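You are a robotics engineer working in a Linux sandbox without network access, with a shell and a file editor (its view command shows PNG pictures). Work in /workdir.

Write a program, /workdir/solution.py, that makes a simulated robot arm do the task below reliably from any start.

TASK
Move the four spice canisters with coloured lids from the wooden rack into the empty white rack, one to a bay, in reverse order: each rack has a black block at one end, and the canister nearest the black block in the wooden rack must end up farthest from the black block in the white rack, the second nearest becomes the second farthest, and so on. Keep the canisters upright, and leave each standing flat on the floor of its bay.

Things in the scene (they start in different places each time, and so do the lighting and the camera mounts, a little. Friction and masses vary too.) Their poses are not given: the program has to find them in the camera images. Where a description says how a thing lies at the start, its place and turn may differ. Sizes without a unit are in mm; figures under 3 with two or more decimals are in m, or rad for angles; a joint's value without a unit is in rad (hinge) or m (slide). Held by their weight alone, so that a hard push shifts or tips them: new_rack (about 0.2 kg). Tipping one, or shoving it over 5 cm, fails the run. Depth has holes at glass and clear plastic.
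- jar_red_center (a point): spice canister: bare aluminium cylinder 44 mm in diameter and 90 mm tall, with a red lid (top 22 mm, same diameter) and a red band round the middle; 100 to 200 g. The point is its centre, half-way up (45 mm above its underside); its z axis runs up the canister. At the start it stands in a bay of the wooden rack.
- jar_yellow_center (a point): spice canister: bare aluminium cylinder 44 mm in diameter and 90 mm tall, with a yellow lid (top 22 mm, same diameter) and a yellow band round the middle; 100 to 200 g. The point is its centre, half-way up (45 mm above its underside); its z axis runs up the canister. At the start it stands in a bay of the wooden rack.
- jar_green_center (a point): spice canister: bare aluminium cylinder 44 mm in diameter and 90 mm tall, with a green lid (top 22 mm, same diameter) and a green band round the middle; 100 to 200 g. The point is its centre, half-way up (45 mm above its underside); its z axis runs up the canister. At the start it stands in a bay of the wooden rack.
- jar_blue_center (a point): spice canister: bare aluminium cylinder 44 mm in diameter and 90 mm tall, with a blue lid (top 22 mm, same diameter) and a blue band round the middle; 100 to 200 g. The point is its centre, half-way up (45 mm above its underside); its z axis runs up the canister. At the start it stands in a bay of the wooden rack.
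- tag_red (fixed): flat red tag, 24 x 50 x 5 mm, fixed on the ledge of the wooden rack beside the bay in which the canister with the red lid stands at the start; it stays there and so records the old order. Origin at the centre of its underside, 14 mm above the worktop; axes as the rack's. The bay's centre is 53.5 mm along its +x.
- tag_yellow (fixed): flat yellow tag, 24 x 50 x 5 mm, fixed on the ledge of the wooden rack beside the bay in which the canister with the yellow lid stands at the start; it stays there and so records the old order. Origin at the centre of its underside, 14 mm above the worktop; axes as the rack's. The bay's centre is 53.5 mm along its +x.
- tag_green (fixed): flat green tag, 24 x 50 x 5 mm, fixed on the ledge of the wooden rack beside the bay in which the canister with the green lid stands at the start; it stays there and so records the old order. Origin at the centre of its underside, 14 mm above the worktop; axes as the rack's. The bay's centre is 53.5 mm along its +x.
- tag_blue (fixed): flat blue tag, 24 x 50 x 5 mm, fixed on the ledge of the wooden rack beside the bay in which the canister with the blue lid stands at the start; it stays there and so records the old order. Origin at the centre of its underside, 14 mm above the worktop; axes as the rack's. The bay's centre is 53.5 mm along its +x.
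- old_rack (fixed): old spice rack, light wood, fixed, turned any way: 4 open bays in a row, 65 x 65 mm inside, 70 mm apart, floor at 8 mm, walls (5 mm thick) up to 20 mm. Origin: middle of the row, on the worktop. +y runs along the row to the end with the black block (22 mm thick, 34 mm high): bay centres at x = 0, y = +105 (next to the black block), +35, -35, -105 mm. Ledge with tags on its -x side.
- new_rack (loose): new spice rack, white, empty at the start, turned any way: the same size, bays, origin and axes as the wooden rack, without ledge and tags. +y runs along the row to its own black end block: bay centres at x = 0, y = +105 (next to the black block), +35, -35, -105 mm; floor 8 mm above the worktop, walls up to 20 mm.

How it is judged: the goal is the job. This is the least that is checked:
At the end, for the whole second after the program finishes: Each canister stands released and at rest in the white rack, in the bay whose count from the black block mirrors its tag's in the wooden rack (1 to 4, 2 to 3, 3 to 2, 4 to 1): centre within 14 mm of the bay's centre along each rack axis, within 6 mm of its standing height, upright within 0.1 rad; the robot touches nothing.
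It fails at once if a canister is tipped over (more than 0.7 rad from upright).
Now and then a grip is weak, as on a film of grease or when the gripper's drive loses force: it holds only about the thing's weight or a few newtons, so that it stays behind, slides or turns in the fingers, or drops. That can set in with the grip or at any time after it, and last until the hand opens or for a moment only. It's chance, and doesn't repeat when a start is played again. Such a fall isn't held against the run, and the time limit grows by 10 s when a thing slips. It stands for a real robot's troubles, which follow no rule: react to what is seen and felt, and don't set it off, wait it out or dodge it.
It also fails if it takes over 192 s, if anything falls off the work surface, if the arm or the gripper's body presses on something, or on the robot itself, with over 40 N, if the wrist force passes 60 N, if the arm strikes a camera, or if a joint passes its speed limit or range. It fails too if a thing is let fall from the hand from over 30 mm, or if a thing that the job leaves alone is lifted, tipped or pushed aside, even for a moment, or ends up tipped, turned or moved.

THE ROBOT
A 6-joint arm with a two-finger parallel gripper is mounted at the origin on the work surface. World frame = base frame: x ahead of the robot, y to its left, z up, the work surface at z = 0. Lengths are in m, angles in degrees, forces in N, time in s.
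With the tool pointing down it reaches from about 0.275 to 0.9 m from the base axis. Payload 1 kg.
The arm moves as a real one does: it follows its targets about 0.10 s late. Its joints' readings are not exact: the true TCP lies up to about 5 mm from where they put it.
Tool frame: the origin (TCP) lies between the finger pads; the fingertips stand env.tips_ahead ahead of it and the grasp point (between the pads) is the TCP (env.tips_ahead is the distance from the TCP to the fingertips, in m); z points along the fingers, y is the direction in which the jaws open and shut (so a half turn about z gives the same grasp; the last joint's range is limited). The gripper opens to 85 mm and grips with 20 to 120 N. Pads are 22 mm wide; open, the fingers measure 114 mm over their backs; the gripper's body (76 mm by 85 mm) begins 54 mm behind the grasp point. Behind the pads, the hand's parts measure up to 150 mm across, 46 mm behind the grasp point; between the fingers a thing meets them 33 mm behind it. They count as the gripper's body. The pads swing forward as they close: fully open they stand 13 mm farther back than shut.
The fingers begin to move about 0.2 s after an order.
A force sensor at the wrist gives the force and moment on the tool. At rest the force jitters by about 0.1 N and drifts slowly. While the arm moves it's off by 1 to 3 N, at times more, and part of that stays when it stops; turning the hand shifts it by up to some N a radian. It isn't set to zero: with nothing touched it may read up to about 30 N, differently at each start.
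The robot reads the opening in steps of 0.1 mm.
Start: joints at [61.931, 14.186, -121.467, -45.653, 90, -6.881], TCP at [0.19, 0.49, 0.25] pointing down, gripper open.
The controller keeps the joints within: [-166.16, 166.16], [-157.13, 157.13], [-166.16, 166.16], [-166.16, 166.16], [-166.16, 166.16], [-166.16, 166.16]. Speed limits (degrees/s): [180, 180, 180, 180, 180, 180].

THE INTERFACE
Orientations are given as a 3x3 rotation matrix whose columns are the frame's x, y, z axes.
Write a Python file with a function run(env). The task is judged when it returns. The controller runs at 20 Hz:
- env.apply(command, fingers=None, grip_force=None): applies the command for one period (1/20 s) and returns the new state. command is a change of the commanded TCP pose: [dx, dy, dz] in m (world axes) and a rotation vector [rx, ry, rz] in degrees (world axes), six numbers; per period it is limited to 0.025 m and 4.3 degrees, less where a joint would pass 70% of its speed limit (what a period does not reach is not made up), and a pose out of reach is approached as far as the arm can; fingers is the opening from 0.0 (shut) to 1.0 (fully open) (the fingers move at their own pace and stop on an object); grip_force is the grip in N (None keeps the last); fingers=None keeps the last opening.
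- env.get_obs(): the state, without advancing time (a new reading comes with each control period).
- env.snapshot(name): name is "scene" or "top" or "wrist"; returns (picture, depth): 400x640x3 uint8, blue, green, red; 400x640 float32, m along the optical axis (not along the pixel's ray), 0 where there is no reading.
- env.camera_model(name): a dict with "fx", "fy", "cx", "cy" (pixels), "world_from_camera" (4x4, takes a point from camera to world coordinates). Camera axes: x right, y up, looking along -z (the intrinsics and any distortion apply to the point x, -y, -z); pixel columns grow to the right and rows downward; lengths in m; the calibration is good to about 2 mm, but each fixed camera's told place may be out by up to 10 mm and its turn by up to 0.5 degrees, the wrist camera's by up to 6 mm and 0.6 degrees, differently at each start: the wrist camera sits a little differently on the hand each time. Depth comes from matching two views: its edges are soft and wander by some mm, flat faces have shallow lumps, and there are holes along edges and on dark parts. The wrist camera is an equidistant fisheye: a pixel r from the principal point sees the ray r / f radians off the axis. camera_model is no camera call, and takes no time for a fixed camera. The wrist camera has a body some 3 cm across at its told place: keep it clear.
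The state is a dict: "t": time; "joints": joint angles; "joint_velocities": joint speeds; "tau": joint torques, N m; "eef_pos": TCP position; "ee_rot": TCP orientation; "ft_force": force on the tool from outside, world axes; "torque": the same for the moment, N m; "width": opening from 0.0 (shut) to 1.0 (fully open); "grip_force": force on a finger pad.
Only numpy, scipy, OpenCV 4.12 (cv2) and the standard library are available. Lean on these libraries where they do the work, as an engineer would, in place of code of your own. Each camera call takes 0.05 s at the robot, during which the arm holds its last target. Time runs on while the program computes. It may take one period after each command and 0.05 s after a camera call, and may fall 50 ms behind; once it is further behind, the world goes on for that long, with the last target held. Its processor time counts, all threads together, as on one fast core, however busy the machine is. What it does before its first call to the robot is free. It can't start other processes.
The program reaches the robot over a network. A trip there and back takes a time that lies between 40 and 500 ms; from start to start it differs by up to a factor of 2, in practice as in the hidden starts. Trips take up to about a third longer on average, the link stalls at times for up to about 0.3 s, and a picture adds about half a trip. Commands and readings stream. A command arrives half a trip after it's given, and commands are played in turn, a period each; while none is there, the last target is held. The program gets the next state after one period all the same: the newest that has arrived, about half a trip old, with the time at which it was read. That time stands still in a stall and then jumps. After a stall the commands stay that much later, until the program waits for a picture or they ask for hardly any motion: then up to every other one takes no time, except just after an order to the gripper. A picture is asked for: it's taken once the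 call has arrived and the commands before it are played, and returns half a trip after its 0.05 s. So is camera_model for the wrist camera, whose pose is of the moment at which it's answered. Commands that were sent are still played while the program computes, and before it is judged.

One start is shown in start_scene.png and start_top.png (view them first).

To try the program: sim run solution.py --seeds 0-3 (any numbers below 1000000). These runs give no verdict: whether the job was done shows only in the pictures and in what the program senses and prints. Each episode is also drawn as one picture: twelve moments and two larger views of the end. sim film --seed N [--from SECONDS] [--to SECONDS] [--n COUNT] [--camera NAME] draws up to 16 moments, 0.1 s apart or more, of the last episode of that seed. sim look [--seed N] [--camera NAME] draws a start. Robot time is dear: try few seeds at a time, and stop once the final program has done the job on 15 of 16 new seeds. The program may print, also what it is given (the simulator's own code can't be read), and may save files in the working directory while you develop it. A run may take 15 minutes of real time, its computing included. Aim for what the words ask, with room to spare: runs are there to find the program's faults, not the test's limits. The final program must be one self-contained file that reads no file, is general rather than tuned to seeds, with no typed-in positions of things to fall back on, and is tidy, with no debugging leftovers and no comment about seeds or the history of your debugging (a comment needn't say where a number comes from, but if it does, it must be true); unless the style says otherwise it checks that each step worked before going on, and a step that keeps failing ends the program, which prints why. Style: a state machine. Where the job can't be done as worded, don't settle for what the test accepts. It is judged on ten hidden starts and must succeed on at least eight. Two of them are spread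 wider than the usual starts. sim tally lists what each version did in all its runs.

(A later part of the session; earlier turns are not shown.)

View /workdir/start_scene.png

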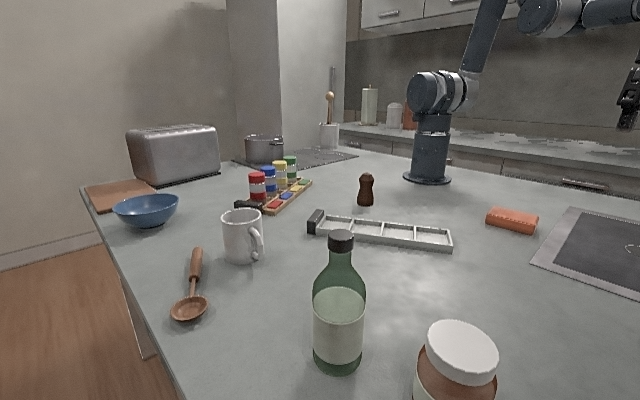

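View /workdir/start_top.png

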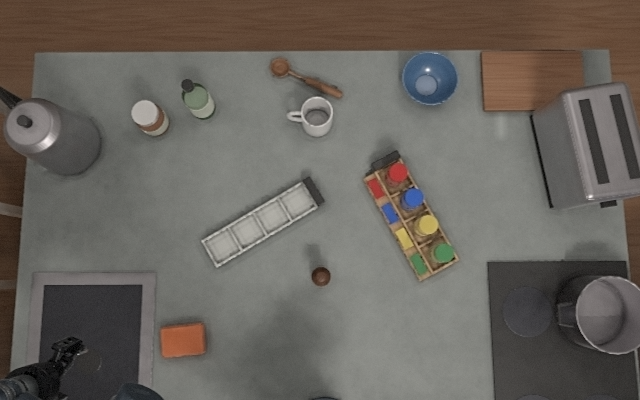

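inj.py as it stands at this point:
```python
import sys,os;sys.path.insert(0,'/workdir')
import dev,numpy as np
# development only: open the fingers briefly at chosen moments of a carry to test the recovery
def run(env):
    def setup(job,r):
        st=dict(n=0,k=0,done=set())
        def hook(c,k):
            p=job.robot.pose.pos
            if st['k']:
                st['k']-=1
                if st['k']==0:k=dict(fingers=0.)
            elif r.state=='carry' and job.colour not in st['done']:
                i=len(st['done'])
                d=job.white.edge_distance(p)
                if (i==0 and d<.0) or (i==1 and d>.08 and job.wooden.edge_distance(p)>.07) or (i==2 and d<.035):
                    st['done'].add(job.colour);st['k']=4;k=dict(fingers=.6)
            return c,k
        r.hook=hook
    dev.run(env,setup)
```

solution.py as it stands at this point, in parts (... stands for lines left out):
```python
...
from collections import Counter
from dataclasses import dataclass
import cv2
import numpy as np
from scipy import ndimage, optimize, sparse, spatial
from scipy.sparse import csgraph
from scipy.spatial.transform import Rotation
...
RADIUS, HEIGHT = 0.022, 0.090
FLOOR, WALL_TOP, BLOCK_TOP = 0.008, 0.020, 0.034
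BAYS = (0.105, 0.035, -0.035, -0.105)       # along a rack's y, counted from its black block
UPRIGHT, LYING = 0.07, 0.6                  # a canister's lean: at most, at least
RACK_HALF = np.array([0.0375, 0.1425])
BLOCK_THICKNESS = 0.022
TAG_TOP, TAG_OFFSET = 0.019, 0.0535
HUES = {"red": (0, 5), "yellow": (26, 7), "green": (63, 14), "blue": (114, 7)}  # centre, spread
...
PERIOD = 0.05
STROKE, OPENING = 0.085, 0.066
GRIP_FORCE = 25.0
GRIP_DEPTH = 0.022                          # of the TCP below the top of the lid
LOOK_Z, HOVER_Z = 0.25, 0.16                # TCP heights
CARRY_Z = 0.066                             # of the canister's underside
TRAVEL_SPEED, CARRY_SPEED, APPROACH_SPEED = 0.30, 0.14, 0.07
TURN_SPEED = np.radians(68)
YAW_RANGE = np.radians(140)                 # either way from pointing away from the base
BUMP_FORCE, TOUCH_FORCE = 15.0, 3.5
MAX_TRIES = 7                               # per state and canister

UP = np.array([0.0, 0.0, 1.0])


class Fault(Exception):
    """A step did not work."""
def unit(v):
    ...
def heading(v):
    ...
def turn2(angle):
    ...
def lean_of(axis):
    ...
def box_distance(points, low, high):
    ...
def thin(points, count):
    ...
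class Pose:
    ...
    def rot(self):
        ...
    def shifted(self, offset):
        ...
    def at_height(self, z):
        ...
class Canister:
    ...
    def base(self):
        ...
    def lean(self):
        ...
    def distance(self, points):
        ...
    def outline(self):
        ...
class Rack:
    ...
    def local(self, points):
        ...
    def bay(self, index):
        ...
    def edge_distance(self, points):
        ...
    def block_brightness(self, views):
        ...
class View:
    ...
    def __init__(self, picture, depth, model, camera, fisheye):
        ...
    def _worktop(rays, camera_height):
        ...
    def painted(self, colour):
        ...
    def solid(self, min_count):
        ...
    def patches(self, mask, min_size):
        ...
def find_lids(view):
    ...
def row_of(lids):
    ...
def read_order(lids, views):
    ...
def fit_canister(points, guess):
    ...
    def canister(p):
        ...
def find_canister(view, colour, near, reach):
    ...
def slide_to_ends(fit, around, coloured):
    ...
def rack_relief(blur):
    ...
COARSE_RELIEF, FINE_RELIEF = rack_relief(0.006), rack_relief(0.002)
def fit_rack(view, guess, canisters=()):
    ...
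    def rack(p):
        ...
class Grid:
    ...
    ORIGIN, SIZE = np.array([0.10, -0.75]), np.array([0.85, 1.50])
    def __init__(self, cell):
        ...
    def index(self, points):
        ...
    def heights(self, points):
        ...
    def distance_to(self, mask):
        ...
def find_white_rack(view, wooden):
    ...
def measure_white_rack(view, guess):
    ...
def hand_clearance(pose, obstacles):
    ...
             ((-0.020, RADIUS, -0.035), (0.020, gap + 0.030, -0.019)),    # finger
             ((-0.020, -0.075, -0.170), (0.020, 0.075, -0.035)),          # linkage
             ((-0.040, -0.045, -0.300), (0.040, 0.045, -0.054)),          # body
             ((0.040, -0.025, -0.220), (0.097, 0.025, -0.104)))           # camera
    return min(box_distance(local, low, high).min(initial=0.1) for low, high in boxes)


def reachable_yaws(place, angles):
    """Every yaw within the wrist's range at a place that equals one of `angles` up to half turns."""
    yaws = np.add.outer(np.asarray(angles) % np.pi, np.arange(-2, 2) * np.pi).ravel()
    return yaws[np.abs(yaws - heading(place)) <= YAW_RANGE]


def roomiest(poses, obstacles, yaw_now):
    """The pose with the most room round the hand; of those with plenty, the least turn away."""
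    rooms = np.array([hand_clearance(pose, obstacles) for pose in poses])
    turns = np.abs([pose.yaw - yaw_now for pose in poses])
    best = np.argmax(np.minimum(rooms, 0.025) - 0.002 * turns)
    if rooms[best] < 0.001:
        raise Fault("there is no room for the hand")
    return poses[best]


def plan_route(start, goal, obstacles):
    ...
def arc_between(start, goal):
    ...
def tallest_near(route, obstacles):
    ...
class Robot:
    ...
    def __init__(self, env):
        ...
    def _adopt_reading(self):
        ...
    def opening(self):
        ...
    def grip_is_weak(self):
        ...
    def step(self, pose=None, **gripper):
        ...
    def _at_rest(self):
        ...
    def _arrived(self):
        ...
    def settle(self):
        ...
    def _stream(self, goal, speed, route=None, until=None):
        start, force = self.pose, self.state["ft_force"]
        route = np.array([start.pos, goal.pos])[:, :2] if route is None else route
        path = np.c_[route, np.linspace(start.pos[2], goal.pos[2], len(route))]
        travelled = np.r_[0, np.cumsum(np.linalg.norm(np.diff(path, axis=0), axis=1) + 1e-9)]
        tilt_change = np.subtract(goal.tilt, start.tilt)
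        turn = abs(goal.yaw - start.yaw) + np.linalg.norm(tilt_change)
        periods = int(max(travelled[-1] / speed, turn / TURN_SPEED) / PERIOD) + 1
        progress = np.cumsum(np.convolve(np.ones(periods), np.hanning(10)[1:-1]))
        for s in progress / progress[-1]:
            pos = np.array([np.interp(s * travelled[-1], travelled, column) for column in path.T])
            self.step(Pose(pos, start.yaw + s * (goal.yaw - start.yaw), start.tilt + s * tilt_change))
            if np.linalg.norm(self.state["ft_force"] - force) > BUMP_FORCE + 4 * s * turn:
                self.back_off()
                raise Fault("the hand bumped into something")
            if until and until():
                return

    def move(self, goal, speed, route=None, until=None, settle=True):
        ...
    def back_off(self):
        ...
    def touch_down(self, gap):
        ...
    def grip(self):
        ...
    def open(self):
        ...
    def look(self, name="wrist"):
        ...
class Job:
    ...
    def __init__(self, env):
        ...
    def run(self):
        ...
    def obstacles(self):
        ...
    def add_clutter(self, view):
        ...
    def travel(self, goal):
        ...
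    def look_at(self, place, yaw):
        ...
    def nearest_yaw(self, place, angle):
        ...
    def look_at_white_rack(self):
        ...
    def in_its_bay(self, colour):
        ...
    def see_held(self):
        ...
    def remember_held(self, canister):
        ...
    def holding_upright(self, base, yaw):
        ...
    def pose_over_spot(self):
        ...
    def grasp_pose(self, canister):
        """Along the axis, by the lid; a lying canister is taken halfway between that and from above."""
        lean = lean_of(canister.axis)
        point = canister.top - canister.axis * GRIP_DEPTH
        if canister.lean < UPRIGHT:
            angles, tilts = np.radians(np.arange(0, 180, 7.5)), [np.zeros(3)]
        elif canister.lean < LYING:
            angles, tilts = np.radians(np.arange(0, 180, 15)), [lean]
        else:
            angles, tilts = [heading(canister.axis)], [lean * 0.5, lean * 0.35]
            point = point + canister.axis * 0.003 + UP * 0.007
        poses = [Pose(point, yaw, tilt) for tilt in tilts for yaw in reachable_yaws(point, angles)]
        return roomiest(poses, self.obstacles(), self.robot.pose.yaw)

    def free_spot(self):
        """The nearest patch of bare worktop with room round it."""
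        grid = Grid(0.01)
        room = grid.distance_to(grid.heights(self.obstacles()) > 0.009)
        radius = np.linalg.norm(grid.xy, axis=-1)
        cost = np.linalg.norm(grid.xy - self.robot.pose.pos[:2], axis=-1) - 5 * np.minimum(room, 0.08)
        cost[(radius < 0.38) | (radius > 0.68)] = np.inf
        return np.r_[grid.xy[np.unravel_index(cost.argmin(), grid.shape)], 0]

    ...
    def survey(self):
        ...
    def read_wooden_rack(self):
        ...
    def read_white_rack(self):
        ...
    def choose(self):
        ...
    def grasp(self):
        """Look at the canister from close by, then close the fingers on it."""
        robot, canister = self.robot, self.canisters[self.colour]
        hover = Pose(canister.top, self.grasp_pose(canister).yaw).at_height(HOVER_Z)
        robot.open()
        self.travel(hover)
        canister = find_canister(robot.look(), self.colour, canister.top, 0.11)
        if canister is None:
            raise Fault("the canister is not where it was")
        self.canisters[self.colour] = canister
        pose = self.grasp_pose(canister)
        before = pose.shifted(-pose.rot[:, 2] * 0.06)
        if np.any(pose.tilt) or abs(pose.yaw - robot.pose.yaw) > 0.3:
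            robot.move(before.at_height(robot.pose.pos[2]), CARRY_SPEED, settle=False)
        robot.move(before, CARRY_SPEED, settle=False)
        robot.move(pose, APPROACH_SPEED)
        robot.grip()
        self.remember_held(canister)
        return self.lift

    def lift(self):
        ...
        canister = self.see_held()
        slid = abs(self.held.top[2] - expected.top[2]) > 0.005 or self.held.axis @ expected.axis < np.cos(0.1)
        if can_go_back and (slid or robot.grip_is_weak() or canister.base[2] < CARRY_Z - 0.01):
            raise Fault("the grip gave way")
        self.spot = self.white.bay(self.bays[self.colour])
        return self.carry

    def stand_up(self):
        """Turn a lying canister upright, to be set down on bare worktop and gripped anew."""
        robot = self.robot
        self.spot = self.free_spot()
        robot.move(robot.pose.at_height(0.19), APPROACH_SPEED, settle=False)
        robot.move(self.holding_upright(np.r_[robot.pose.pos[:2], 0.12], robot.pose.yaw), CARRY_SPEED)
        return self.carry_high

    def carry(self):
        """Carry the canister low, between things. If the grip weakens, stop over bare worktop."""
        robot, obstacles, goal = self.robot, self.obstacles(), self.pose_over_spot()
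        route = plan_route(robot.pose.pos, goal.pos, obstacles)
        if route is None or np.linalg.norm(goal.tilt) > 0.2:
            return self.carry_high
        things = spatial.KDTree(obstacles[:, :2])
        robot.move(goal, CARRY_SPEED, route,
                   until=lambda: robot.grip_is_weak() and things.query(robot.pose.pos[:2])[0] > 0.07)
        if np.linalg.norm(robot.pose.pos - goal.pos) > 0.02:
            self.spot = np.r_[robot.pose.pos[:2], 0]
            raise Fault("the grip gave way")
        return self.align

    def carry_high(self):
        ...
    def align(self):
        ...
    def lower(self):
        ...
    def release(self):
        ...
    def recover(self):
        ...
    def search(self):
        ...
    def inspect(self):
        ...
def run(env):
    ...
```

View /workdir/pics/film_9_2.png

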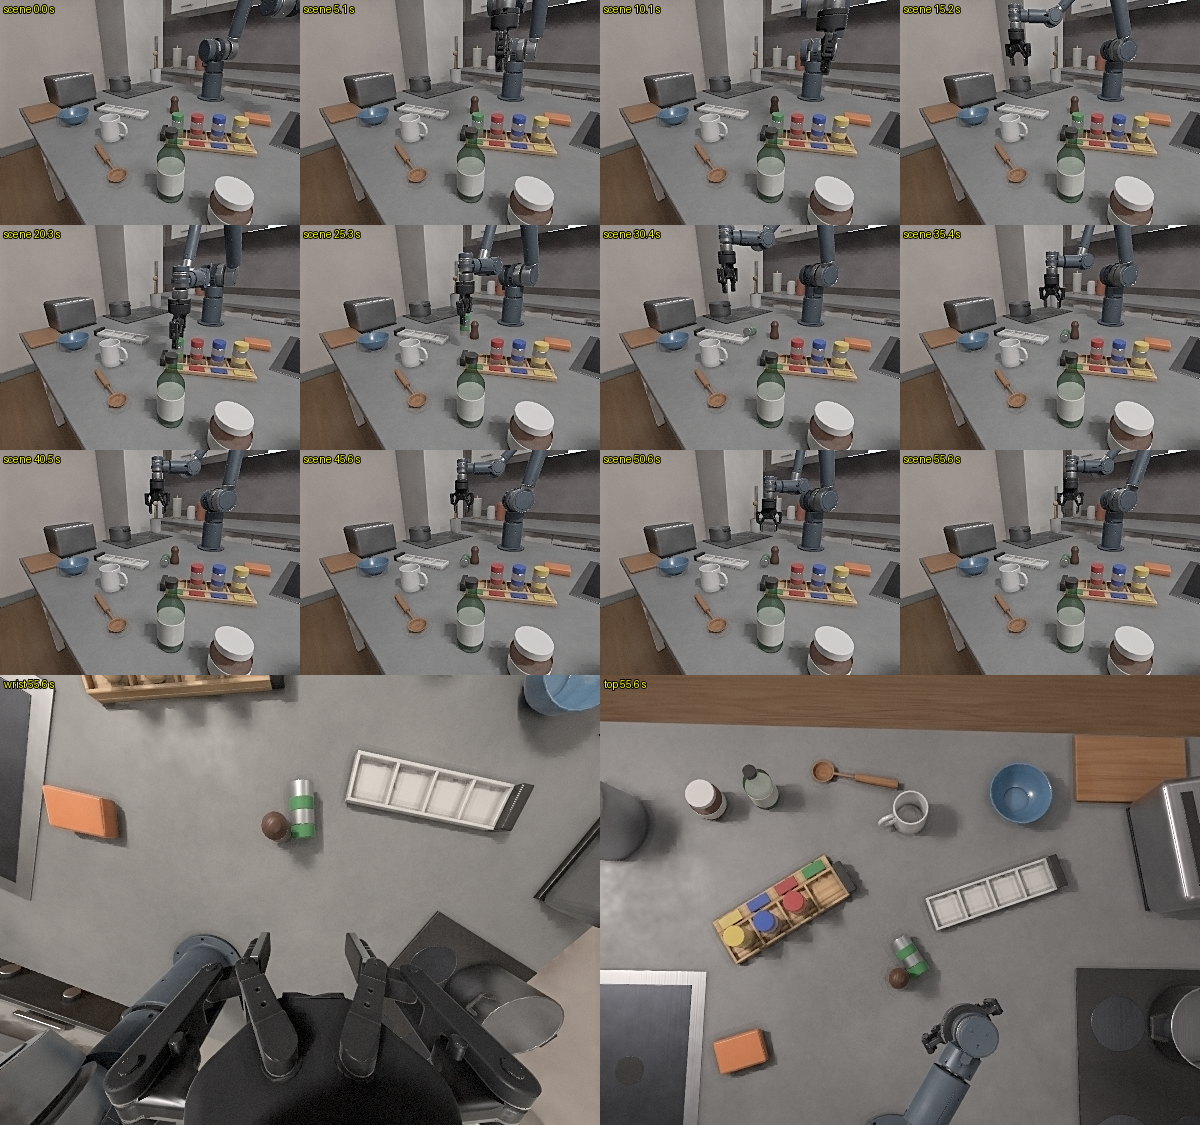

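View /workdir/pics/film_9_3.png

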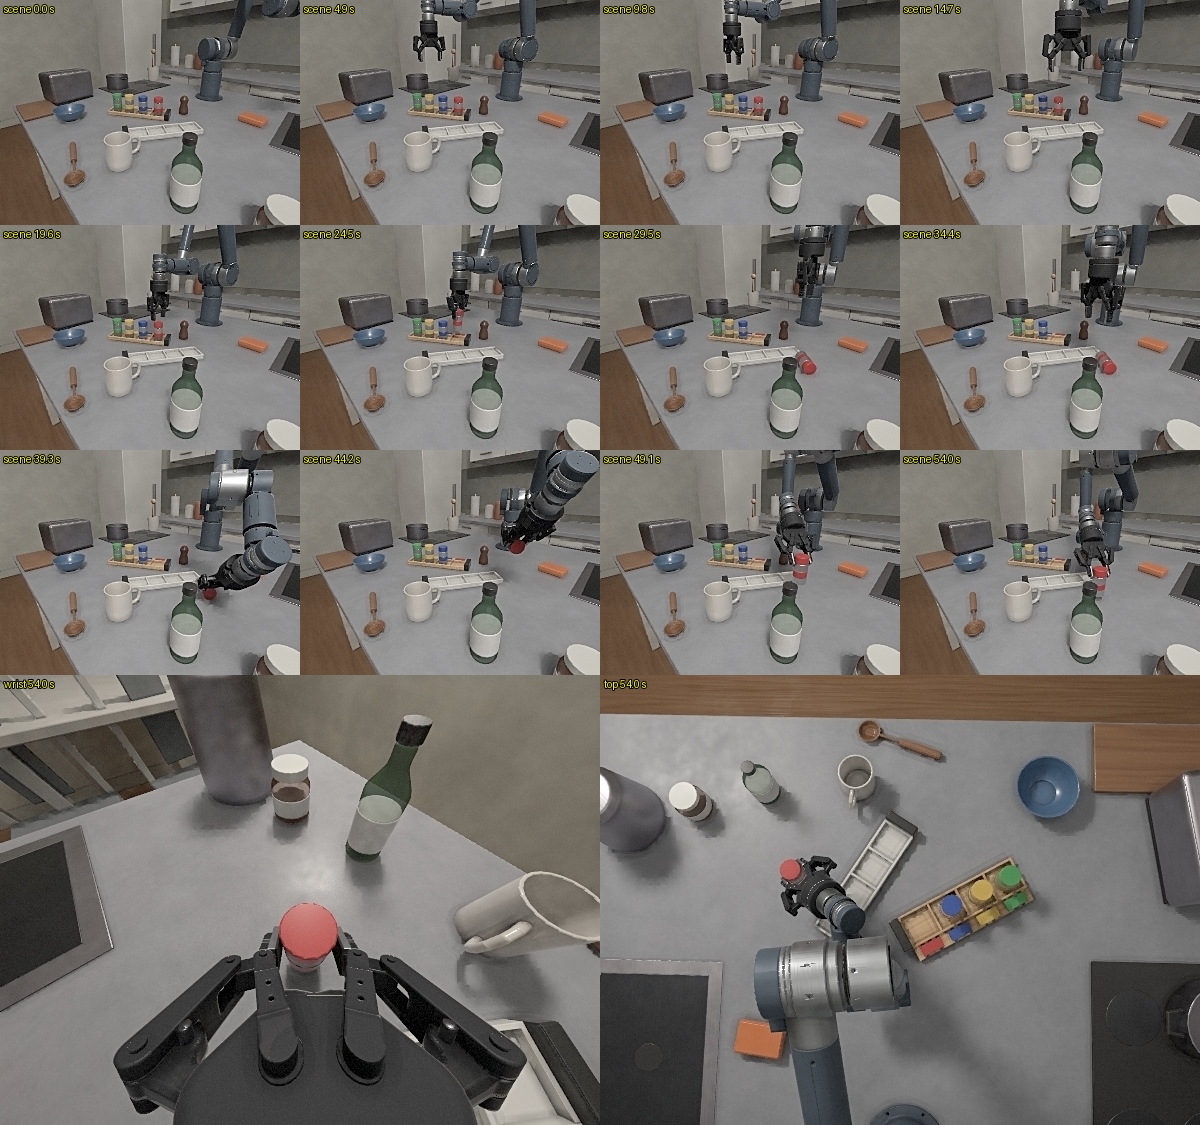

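```bash
cd /workdir; cat > fk.py <<'E'
import pickle,numpy as np
log,_=pickle.load(open('data/r6610783811404.pkl','rb'))
A=[];b=[]
for s,c,k,o in log[::5]:
    q=np.radians(o['joints']);r=np.array([np.cos(q[0]),np.sin(q[0]),0]);n=np.array([-r[1],r[0],0]);U=np.array([0,0,1.])
    z=o['ee_rot'][:,2];w=np.cross(n,z);w/=np.linalg.norm(w)
    cols=[U,n,z,w,r]
    for a in (q[1],q[1]-q[2]):cols+= [r*np.sin(a)+U*np.cos(a),r*np.cos(a)-U*np.sin(a)]
    A.append(np.array(cols).T);b.append(o['eef_pos'])
A=np.vstack(A);b=np.concatenate(b);x=np.linalg.lstsq(A,b,rcond=None)[0];print(x.round(4),np.abs(A@x-b).max(),w,r,log[-1][3]['joints'])
o=log[-1][3];print(o['eef_pos']-x[2]*z-x[3]*w)
E
python3 fk.py; sim film --seed 3 --from 38 --to 54 --n 8 --camera scene
```

```text
[ 0.2957  0.0629  0.2078 -0.1858  0.      0.4142 -0.      0.3346  0.    ] 6.661338147750939e-16 [-0.81058459 -0.1055363  -0.5760336 ] [0.99163053 0.12910807 0.        ] [   7.41900725   65.90342204 -121.17585939 -132.29169054  120.62924487
  -35.16808425]
[0.32596772 0.10586479 0.1330053 ]
picture: /workdir/pics/part_0_3.png
```

```bash
cd /workdir; cat > ed.py <<'E'
s=open('solution.py').read()
def rep(a,b):
    global s
    assert s.count(a)==1,(s.count(a),a)
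    s=s.replace(a,b)
def between(a,b,new):
    global s
    i=s.index(a);j=s.index(b,i)
    s=s[:i]+new+s[j:]
def save():open('solution.py','w').write(s)
E
python3 - <<'E'
from ed import *
rep("MAX_TRIES = 7 ","MAX_TRIES = 8 ")
rep("BUMP_FORCE, TOUCH","TILTED_YAW_RANGE = np.radians(110)\nWRIST_BEHIND, WRIST_LINK = 0.208, 0.186     # TCP to joint 5, joint 5 to joint 4\nBUMP_FORCE, TOUCH")
rep('''def reachable_yaws''','''def wrist_clearance(pose, obstacles):
    """Least distance to the obstacles and the worktop from the wrist and the end of the forearm,
    which come down when the hand is tilted."""
    along = pose.rot[:, 2]
    wrist = pose.pos - WRIST_BEHIND * along
    sideways = unit(np.cross(UP, wrist))
    forearm = wrist + WRIST_LINK * unit(np.cross(sideways, along))
    centres = np.vstack([np.linspace(wrist, forearm, 5),
                         np.linspace(forearm - 0.14 * sideways, forearm + 0.14 * sideways, 7)])
    nearest = spatial.distance.cdist(centres, obstacles[obstacles[:, 2] > 0.03]).min(initial=1.0)
    return min(nearest, centres[:, 2].min()) - 0.07


def reachable_yaws''')
between('    rooms = np.array([hand_clearance','    turns =','''    poses = [pose for pose in poses if np.linalg.norm(pose.tilt) < 0.3
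             or abs(pose.yaw - heading(pose.pos)) <= TILTED_YAW_RANGE]
    rooms = np.array([min(hand_clearance(pose, obstacles), wrist_clearance(pose, obstacles)) for pose in poses])
''')
rep("[lean * 0.5, lean * 0.35]","[lean / 2, lean / 3]")
rep("turn = abs(goal.yaw - start.yaw) + np.linalg.norm(tilt_change)","turn = abs(goal.yaw - start.yaw) + 1.5 * np.linalg.norm(tilt_change)")
rep("np.minimum(room, 0.08)","np.minimum(room, 0.10)")
rep("(radius < 0.38) | (radius > 0.68)","(radius < 0.40) | (radius > 0.64)")
between("    def stand_up(self)","    def carry(self)",'''    def stand_up(self):
        """A lying canister is turned upright on its way to bare worktop, to be gripped anew there."""
        self.spot = self.free_spot()
        self.robot.move(self.robot.pose.at_height(0.19), APPROACH_SPEED, settle=False)
        return self.carry_high

''')
between('        robot, canister = self.robot, self.canisters[self.colour]\n        hover','        pose = self.grasp_pose(canister)','''        robot, earlier = self.robot, self.canisters[self.colour]
        robot.open()
        self.travel(Pose(earlier.top, self.grasp_pose(earlier).yaw).at_height(HOVER_Z))
        canister = find_canister(robot.look(), self.colour, earlier.top, 0.11)
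        if canister is None:
            raise Fault("the canister is not where it was")
        self.canisters[self.colour] = canister
        if canister.lean > UPRIGHT and np.linalg.norm(canister.top - earlier.top) > 0.006:
            return self.grasp               # it may still be rolling
''')
save()
E
sed -i 's/if (i==0 and d<.0) or .*:$/if (i==0 and d>.05 and job.wooden.edge_distance(p)>.06) or (i==1 and d<0):/' inj.py; grep -n "i==0" inj.py; time sim run inj.py --seeds 4-5
```

```text
15:                if (i==0 and d>.05 and job.wooden.edge_distance(p)>.06) or (i==1 and d<0):
seed 4: stopped at 171.10 s: the program stopped with an error, or used up its computing time (171.1 s, 5.01 s of it while the program computed)
  peaks (forces smoothed over 0.04 s; joint_speed as a share of its limit): {'wrist_N': 12.52, 'joint_speed': 0.43}
  printed:
    Exception ignored in: <_io.BufferedWriter name='data/r6891491515829.pkl'>
    Traceback (most recent call last):
      File "/workdir/dev.py", line 41, in run
        fn=f'data/r{time.time_ns()%10**13}.pkl';print(fn,'min room',min(rooms,default=0));pickle.dump((r.log,r.snaps),open(fn,'wb'))
    OSError: [Errno 27] File too large
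    Traceback (most recent call last):
      File "/workdir/inj.py", line 19, in run
        dev.run(env,setup)
        ~~~~~~~^^^^^^^^^^^
      File "/workdir/dev.py", line 41, in run
        fn=f'data/r{time.time_ns()%10**13}.pkl';print(fn,'min room',min(rooms,default=0));pickle.dump((r.log,r.snaps),open(fn,'wb'))
                                                                                          ~~~~~~~~~~~^^^^^^^^^^^^^^^^^^^^^^^^^^^^^^^
    OSError: [Errno 27] File too large
      0.0 survey None 
    Order from the black block of the wooden rack: blue, green, yellow, red
      10.0 read_wooden_rack None cam [-1.5 -2.6  0. ]
      13.2 read_white_rack None [ 512.5 -110. ] 243.4
      20.2 grasp blue dF[2.1 3.2 1.7] z0.076 room 25 j6 82
      22.6 lift blue [  0.4  -0.6 -21.8] [ 0.1 -0. ] dF[0.7 0.7 3.2]
      24.3 carry blue dF[0.7 1.2 2. ] z0.134 room 38 j6 71
    24.3 s, carry, blue: the canister slipped out of the fingers
      26.0 recover blue 
      27.1 search blue [492.3 128.5  -0.3] lean 0.019
      33.0 grasp blue dF[1.6 1.2 1.7] z0.068 room 33 j6 75
      35.6 lift blue [  0.3  -0.5 -21.8] [0.  0.1] dF[1.3 1.  3.3]
      38.3 carry blue dF[2.4 2.7 1.5] z0.134 room 38 j6 50
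      39.1 align blue [  0.6  -0.5 -22.2] [-0. -0.] dF[0. 0. 0.]
      45.6 lower blue [  1.3  -1.3 -22.5] [-0.1  0.1] dF[ 2.5  0.9 10. ]
      48.4 release blue [419.3 -64.1   7.8] lean 0.008
      55.6 grasp green dF[1.1 1.6 2.6] z0.076 room 19 j6 110
      58.1 lift green [  0.2  -0.7 -21.9] [ 0.2 -0. ] dF[1.  1.  4.2]
      61.7 carry green dF[1.5 1.5 1.9] z0.134 room 27 j6 19
    61.7 s, carry, green: the canister slipped out of the fingers
      63.4 recover green 
      64.5 search green [ 481.5 -142.3   45.1] lean 1.751
      67.4 inspect green [ 512.7 -110. ] 243.4 blue[-0.   1.9]z7.8 l0.017  green[42.9 22.2]z45.1 l1.753  yellow[-389.1 -240.7]z8.0 l0.000  red[-426.5 -366.5]z8.0 l0.000
      77.2 grasp green dF[1.3 1.3 1.1] z0.039 room 1 j6 -17
      77.2 lift green [20.  -0.  -7.7] [44. -0.] dF[0. 0. 0.]
      79.8 stand_up green 
      85.0 carry_high green 
      85.9 align green [21.4 -0.3 -5. ] [44.3 -0.1] dF[0. 0. 0.]
      92.6 lower green [22.   0.1 -5. ] [44.2 -0.4] dF[1.4 0.6 7.5]
      97.2 release green [ 545.7 -312.     0.1] lean 0.007
      102.9 grasp green dF[1.  0.8 1.8] z0.068 room 53 j6 -66
      105.3 lift green [  0.7   0.1 -21.9] [ 0.4 -0. ] dF[1.1 0.7 3.6]
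      108.2 carry green dF[1.  1.2 1.4] z0.134 room 26 j6 -3
      109.0 align green [  1.3  -0.3 -23.1] [-0.1 -0.3] dF[0. 0. 0.]
      115.5 lower green [  2.1  -0.1 -22.7] [ 0.1 -0.1] dF[ 2.1  0.8 11.4]
      118.5 release green [483.7 -95.2   8. ] lean 0.009
      125.6 grasp yellow dF[2.3 2.1 3.3] z0.076 room 17 j6 110
      128.0 lift yellow [ -0.   -0.7 -21.8] [ 0.3 -0. ] dF[0.9 0.9 2.9]
      132.4 carry yellow dF[1.6 1.4 1. ] z0.134 room 26 j6 18
      133.2 align yellow [  0.2  -0.3 -22.3] [ 0.3 -0.2] dF[0. 0. 0.]
      139.3 lower yellow [  1.3  -0.7 -22.5] [ 0.2 -0.1] dF[ 2.3  0.7 10. ]
      142.3 release yellow [ 545.2 -127.     8. ] lean 0.007
      149.7 grasp red dF[1.2 2.1 3.8] z0.075 room 24 j6 -4
      152.1 lift red [ -0.2   0.3 -21.5] [-0.2 -0.4] dF[0.8 0.7 2.4]
      157.2 carry red dF[1.6 1.4 1.2] z0.134 room 26 j6 -5
      158.0 align red [ -1.   -0.3 -22.7] [ 0.5 -0.1] dF[0. 0. 0.]
      164.2 lower red [  0.2   0.2 -23.2] [-0.  0.] dF[1.5 0.9 8.5]
      167.4 release red [ 606.9 -156.1    8. ] lean 0.002
      170.3 inspect red [ 511.1 -110.6] 243.4 blue[1.3 1.1]z7.9 l0.006  green[-1.4  2.3]z7.9 l0.018  yellow[-0.1  4.4]z7.9 l0.007  red[-0.2  2.7]z7.9 l0.005
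    170.3 s: all four canisters stand in their bays.
    data/r6891491515829.pkl min room 1.4740861337653006
seed 5: stopped at 192.01 s: out of time (192.01 s, 5.32 s of it while the program computed)
  peaks (forces smoothed over 0.04 s; joint_speed as a share of its limit): {'wrist_N': 26.63, 'joint_speed': 0.65}
  printed:
    Traceback (most recent call last):
      File "/workdir/dev.py", line 39, in run
        try:job.run()
            ~~~~~~~^^
      File "/workdir/solution.py", line 634, in run
        state = state()
      File "/workdir/dev.py", line 25, in g
        try:return f()
                   ~^^
      File "/workdir/solution.py", line 817, in lift
        canister = self.see_held()
      File "/workdir/solution.py", line 686, in see_held
        canister = find_canister(self.robot.look(), self.colour, pose.pos, 0.08)
                                 ~~~~~~~~~~~~~~~^^
      File "/workdir/solution.py", line 600, in look
        picture, depth = self.env.snapshot(name)
                         ~~~~~~~~~~~~~~~~~^^^^^^
      File "/workdir/dev.py", line 11, in snapshot
        def snapshot(s,n):s.last=s.env.snapshot(n);return s.last
                                 ~~~~~~~~~~~~~~^^^
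    Over: ended
    
    During handling of the above exception, another exception occurred:
    
    Traceback (most recent call last):
      File "/workdir/inj.py", line 19, in run
        dev.run(env,setup)
        ~~~~~~~^^^^^^^^^^^
      File "/workdir/dev.py", line 41, in run
        fn=f'data/r{time.time_ns()%10**13}.pkl';print(fn,'min room',min(rooms,default=0));pickle.dump((r.log,r.snaps),open(fn,'wb'))
                                                                                          ~~~~~~~~~~~^^^^^^^^^^^^^^^^^^^^^^^^^^^^^^^
    OSError: [Errno 27] File too large
      0.0 survey None 
    Order from the black block of the wooden rack: green, blue, yellow, red
      11.9 read_wooden_rack None cam [-2.9 -3.9  0. ]
      15.7 read_white_rack None [614.4 204.2] 196.5
      23.3 grasp green dF[1.4 2.  1.3] z0.077 room 23 j6 -27
      25.7 lift green [  0.4  -0.1 -22.2] [0.3 0. ] dF[0.7 0.9 3.6]
      27.4 carry green dF[1.1 1.1 3.3] z0.134 room 37 j6 -13
    27.4 s, carry, green: the canister slipped out of the fingers
      29.1 recover green 
      30.2 search green [562.  -72.3  22. ] lean 1.579
      38.8 grasp green dF[1.2 1.3 0.9] z0.029 room 6 j6 58
      38.8 lift green [-18.3  -0.   -8.5] [-40.4  -0. ] dF[0. 0. 0.]
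      41.5 stand_up green 
      47.4 carry_high green 
      54.3 align green [  9.9  -1.8 -36.6] [-40.    3.6] dF[1.1 0.9 1. ]
    54.3 s, align, green: the canister keeps moving in the fingers
      54.3 recover green 
      55.3 align green [ -6.5  -0.2 -53.5] [-40.3   2. ] dF[0. 0. 0.]
      61.5 lower green [ 11.2  -6.9 -36.6] [-40.5  -2.4] dF[ 1.4  1.1 11.3]
      66.1 release green [497.8  -9.6   0.6] lean 0.006
      72.3 grasp green dF[3.3 1.  7.3] z0.069 room 30 j6 14
      74.9 lift green [  0.6  -0.3 -22.4] [ 0.6 -0. ] dF[0.8 0.5 3.7]
      78.1 carry green dF[1.3 1.5 1.2] z0.134 room 37 j6 45
      79.0 align green [  0.4  -0.4 -21.7] [0.6 0. ] dF[0. 0. 0.]
      85.1 lower green [  1.6  -1.4 -22.3] [0.4 0. ] dF[1.7 0.8 9.4]
      88.8 release green [586.4 305.7   8.8] lean 0.004
      96.2 grasp blue dF[2.2 5.3 1.9] z0.077 room 29 j6 -24
      98.7 lift blue [  0.1  -0.1 -22.3] [ 0.3 -0.2] dF[1.  0.7 3.3]
      102.8 carry blue dF[1.5 2.5 2.1] z0.134 room 26 j6 68
    102.8 s, carry, blue: the canister slipped out of the fingers
      104.5 recover blue 
      105.6 search blue [590.8 172.8  29. ] lean 1.377
      108.5 inspect blue [616.3 203.6] 196.6 green[-2.  -2.2]z8.7 l0.006  blue[32.8 56.2]z29.0 l1.374  yellow[304.7 363.4]z8.0 l0.000  red[366.3 285.9]z8.0 l0.000
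      116.1 grasp blue dF[1.4 2.1 1.4] z0.050 room 9 j6 -6
      116.1 lift blue [16.5 -0.  -9.3] [36.4  0. ] dF[0. 0. 0.]
      118.5 stand_up blue 
      124.3 carry_high blue 
      125.2 align blue [19.2  0.1 -7.6] [36.6 -0.6] dF[0. 0. 0.]
      132.8 lower blue [19.3  0.  -7.5] [36.6 -0.3] dF[0.8 1.2 7.6]
      138.8 release blue [467.1 199.4   0.2] lean 0.013
      144.4 grasp blue dF[0.8 0.6 1.5] z0.068 room 44 j6 -6
      146.9 lift blue [ -0.2  -0.1 -22.3] [ 0.1 -0.4] dF[0.9 0.9 3.6]
      148.8 carry blue dF[0.8 1.  1.3] z0.134 room 25 j6 -67
      149.7 align blue [ -0.9  -0.1 -22.6] [ 0.6 -0.1] dF[0. 0. 0.]
      155.6 lower blue [ -0.3   1.2 -22.8] [ 0.3 -0.4] dF[2.  0.8 8.8]
      158.8 release blue [606.7 236.6   8.5] lean 0.004
      166.0 grasp yellow dF[ 3.3  3.3 10. ] z0.077 room 23 j6 -53
      168.3 lift yellow [  0.8  -0.1 -22.1] [ 0.5 -0.1] dF[0.7 0.6 4. ]
      172.7 carry yellow dF[1.4 1.1 1.3] z0.134 room 26 j6 -81
      173.6 align yellow [  0.6   0.  -22.1] [ 0.6 -0. ] dF[0. 0. 0.]
      179.3 lower yellow [  0.9   1.  -22.3] [ 0.6 -0.2] dF[2.2 0.8 9.3]
      182.6 release yellow [627.6 170.6   8.6] lean 0.007
      190.1 grasp red dF[2.2 1.9 2. ] z0.077 room 27 j6 -134
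      191.7 lift red [ -0.1   0.1 -22. ] [-0.2  0.3] dF[0.6 0.9 3.9]
    data/r6913974793073.pkl min room 4.124718942966503
seed 4 drawn, picture: /workdir/pics/film_11_4.png
seed 5 drawn, picture: /workdir/pics/film_11_5.png
2 run

real	3m52.982s
user	0m0.032s
sys	0m0.007s
```

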